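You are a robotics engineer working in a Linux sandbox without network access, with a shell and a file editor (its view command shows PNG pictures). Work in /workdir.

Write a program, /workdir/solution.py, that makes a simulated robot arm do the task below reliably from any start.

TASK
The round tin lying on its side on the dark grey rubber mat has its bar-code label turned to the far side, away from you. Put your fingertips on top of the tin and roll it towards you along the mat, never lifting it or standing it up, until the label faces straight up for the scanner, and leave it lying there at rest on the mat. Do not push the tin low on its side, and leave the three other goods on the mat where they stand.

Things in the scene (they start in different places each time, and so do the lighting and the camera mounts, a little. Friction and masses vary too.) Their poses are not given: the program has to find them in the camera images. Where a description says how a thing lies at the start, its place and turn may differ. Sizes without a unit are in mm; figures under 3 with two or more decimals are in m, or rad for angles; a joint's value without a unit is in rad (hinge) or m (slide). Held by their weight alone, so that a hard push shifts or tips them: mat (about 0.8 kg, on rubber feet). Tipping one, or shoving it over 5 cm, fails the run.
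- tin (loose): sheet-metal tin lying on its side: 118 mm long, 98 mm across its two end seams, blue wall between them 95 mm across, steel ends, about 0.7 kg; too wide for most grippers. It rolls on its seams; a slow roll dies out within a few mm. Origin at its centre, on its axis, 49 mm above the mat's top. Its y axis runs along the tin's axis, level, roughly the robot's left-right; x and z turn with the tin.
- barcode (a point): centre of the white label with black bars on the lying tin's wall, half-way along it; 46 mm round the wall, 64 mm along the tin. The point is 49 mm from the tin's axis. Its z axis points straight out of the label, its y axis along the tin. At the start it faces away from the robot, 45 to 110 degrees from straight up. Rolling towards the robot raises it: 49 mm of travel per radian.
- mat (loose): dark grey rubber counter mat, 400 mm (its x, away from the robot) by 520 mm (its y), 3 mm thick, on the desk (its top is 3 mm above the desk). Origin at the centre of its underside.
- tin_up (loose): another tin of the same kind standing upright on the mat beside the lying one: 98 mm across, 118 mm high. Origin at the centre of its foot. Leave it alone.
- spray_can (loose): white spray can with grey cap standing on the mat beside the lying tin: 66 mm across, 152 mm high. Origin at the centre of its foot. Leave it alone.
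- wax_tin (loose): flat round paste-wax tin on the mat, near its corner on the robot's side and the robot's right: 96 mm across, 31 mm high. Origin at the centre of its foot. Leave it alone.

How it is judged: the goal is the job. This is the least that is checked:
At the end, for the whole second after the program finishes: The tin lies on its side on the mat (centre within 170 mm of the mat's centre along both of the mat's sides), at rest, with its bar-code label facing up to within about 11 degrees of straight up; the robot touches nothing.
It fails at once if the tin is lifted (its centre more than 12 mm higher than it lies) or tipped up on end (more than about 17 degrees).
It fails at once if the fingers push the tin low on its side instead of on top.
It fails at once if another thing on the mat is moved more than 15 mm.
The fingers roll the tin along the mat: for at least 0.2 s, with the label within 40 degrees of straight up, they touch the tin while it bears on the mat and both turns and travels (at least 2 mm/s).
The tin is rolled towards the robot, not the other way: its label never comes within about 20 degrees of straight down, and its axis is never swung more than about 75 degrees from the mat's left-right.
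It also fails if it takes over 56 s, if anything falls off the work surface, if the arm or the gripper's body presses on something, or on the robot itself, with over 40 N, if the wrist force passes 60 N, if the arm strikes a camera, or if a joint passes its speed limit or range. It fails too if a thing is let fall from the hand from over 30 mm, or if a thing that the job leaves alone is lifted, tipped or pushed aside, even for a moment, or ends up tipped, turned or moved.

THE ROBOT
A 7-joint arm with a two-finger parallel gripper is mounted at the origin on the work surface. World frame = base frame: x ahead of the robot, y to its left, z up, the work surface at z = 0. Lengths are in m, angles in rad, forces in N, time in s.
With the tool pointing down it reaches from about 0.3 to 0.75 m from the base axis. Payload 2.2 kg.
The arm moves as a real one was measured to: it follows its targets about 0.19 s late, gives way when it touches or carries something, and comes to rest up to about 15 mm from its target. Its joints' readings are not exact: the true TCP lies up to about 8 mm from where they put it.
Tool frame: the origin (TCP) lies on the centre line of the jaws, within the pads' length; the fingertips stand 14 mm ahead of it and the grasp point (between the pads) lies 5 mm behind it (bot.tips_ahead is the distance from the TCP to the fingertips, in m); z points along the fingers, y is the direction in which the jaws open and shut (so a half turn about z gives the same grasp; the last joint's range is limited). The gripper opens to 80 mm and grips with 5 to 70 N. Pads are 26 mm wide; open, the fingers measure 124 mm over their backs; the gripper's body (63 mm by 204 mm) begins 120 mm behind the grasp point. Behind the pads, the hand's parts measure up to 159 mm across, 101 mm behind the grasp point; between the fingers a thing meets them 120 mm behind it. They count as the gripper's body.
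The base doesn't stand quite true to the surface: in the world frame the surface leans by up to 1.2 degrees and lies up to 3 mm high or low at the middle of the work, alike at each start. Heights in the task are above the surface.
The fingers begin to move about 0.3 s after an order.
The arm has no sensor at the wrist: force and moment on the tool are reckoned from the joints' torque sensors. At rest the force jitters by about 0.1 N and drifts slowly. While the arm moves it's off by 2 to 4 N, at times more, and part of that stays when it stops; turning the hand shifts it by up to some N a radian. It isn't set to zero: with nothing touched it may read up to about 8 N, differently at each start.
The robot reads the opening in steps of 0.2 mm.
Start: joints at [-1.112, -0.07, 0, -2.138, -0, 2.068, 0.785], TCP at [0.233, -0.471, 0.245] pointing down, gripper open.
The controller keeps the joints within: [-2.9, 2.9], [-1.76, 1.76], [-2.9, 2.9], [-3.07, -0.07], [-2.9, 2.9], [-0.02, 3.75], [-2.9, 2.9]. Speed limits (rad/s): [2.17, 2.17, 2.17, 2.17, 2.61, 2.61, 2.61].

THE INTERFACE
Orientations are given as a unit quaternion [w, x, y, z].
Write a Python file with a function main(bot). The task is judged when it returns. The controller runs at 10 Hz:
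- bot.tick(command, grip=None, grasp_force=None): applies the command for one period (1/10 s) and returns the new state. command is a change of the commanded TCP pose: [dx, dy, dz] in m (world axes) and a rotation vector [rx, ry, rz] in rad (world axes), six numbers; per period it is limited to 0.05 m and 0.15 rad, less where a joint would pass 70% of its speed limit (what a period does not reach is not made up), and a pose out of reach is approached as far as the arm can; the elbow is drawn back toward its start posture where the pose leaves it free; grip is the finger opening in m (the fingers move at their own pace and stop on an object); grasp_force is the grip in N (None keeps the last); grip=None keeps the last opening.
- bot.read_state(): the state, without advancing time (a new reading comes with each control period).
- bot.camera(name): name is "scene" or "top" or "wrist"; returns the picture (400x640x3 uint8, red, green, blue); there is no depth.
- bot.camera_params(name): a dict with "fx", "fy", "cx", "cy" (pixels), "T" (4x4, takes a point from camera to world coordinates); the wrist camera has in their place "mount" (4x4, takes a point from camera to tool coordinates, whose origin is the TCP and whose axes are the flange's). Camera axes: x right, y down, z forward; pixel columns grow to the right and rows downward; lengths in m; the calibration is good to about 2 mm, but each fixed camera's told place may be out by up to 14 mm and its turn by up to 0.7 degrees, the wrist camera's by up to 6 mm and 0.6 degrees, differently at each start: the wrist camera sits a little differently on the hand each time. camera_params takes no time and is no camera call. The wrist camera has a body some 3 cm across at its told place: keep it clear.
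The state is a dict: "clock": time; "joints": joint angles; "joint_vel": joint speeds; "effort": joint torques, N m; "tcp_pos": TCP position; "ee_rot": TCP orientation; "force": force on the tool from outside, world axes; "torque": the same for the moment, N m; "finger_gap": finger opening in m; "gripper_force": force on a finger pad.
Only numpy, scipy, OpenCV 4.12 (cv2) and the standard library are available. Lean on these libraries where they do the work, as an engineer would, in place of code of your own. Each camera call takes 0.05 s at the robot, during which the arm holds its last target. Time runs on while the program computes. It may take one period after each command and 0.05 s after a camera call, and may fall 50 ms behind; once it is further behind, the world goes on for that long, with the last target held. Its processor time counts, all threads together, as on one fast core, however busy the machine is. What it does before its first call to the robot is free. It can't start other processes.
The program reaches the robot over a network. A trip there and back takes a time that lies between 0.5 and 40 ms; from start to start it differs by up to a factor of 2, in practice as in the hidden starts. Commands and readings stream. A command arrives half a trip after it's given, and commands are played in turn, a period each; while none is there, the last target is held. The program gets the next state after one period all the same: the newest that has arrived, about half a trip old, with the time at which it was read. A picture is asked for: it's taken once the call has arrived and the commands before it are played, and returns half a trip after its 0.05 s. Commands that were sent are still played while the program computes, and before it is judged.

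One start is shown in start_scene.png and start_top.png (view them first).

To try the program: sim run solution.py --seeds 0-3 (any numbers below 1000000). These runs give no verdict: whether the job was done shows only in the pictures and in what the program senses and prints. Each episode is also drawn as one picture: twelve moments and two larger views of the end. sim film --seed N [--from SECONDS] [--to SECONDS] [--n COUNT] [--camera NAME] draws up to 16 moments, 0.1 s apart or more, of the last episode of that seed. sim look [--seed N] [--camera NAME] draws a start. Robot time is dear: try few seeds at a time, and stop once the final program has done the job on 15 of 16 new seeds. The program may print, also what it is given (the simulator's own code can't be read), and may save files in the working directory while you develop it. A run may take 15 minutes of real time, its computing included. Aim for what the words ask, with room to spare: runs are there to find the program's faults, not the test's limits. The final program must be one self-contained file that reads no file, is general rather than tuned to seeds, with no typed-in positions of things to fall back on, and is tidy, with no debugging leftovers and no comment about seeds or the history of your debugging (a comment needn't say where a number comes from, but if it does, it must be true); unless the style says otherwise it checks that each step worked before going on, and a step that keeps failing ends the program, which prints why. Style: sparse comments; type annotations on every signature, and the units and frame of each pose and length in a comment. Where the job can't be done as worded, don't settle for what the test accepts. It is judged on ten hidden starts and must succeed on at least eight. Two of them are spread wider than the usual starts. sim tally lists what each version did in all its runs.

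View /workdir/start_scene.png

View /workdir/start_top.png

```bash
cd /workdir; ls -la; sim --help; sim run --help; sim look --help; sim film --help; nproc
```

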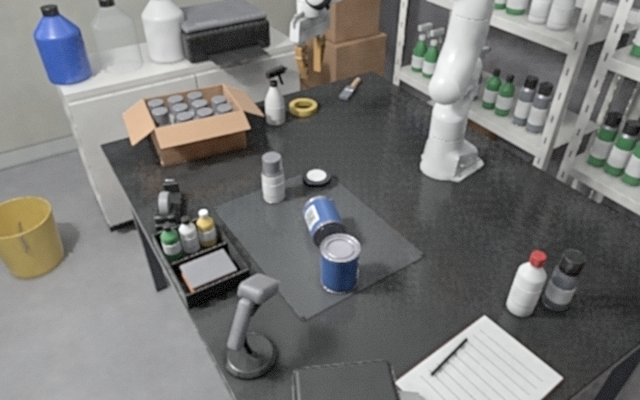

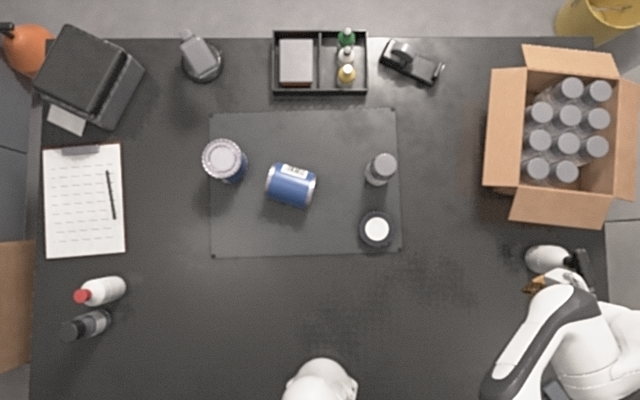

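```text
total 724
drwxr-xr-x  3 agent agent   4096 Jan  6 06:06 .
drwxr-xr-x 23 root  root    4096 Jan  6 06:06 ..
drwxr-xr-x  2 agent agent   4096 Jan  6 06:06 pics
-rw-r--r--  1 agent agent 374086 Jan  1  1970 start_scene.png
-rw-r--r--  1 agent agent 350435 Jan  1  1970 start_top.png
usage: sim [-h] {run,look,film,tally} ...

positional arguments:
  {run,look,film,tally}

options:
  -h, --help            show this help message and exit
usage: sim run [-h] [--seeds SEEDS] [--film] program

positional arguments:
  program

options:
  -h, --help     show this help message and exit
  --seeds SEEDS
  --film
usage: sim look [-h] [--seed SEED] [--camera CAMERA]

options:
  -h, --help       show this help message and exit
  --seed SEED
  --camera CAMERA
usage: sim film [-h] [--seed SEED] [--from START] [--to STOP] [--n N]
                [--camera CAMERA]

options:
  -h, --help       show this help message and exit
  --seed SEED
  --from START
  --to STOP
  --n N
  --camera CAMERA
4
```

```bash
cd /workdir; for s in 0 1 2 3 4 5; do sim look --seed $s --camera top; done; sim look --seed 0 --camera wrist; sim look --seed 0; ls pics; python3 -c "import cv2,scipy,matplotlib; print(1)"
```

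```text
picture: /workdir/pics/look_1.png
picture: /workdir/pics/look_2.png
picture: /workdir/pics/look_3.png
picture: /workdir/pics/look_4.png
picture: /workdir/pics/look_5.png
picture: /workdir/pics/look_6.png
picture: /workdir/pics/look_7.png
picture: /workdir/pics/look_8.png
look_1.png
look_2.png
look_3.png
look_4.png
look_5.png
look_6.png
look_7.png
look_8.png
Traceback (most recent call last):
  File "<string>", line 1, in <module>
    import cv2,scipy,matplotlib; print(1)
    ^^^^^^^^^^^^^^^^^^^^^^^^^^^
ModuleNotFoundError: No module named 'matplotlib'
```

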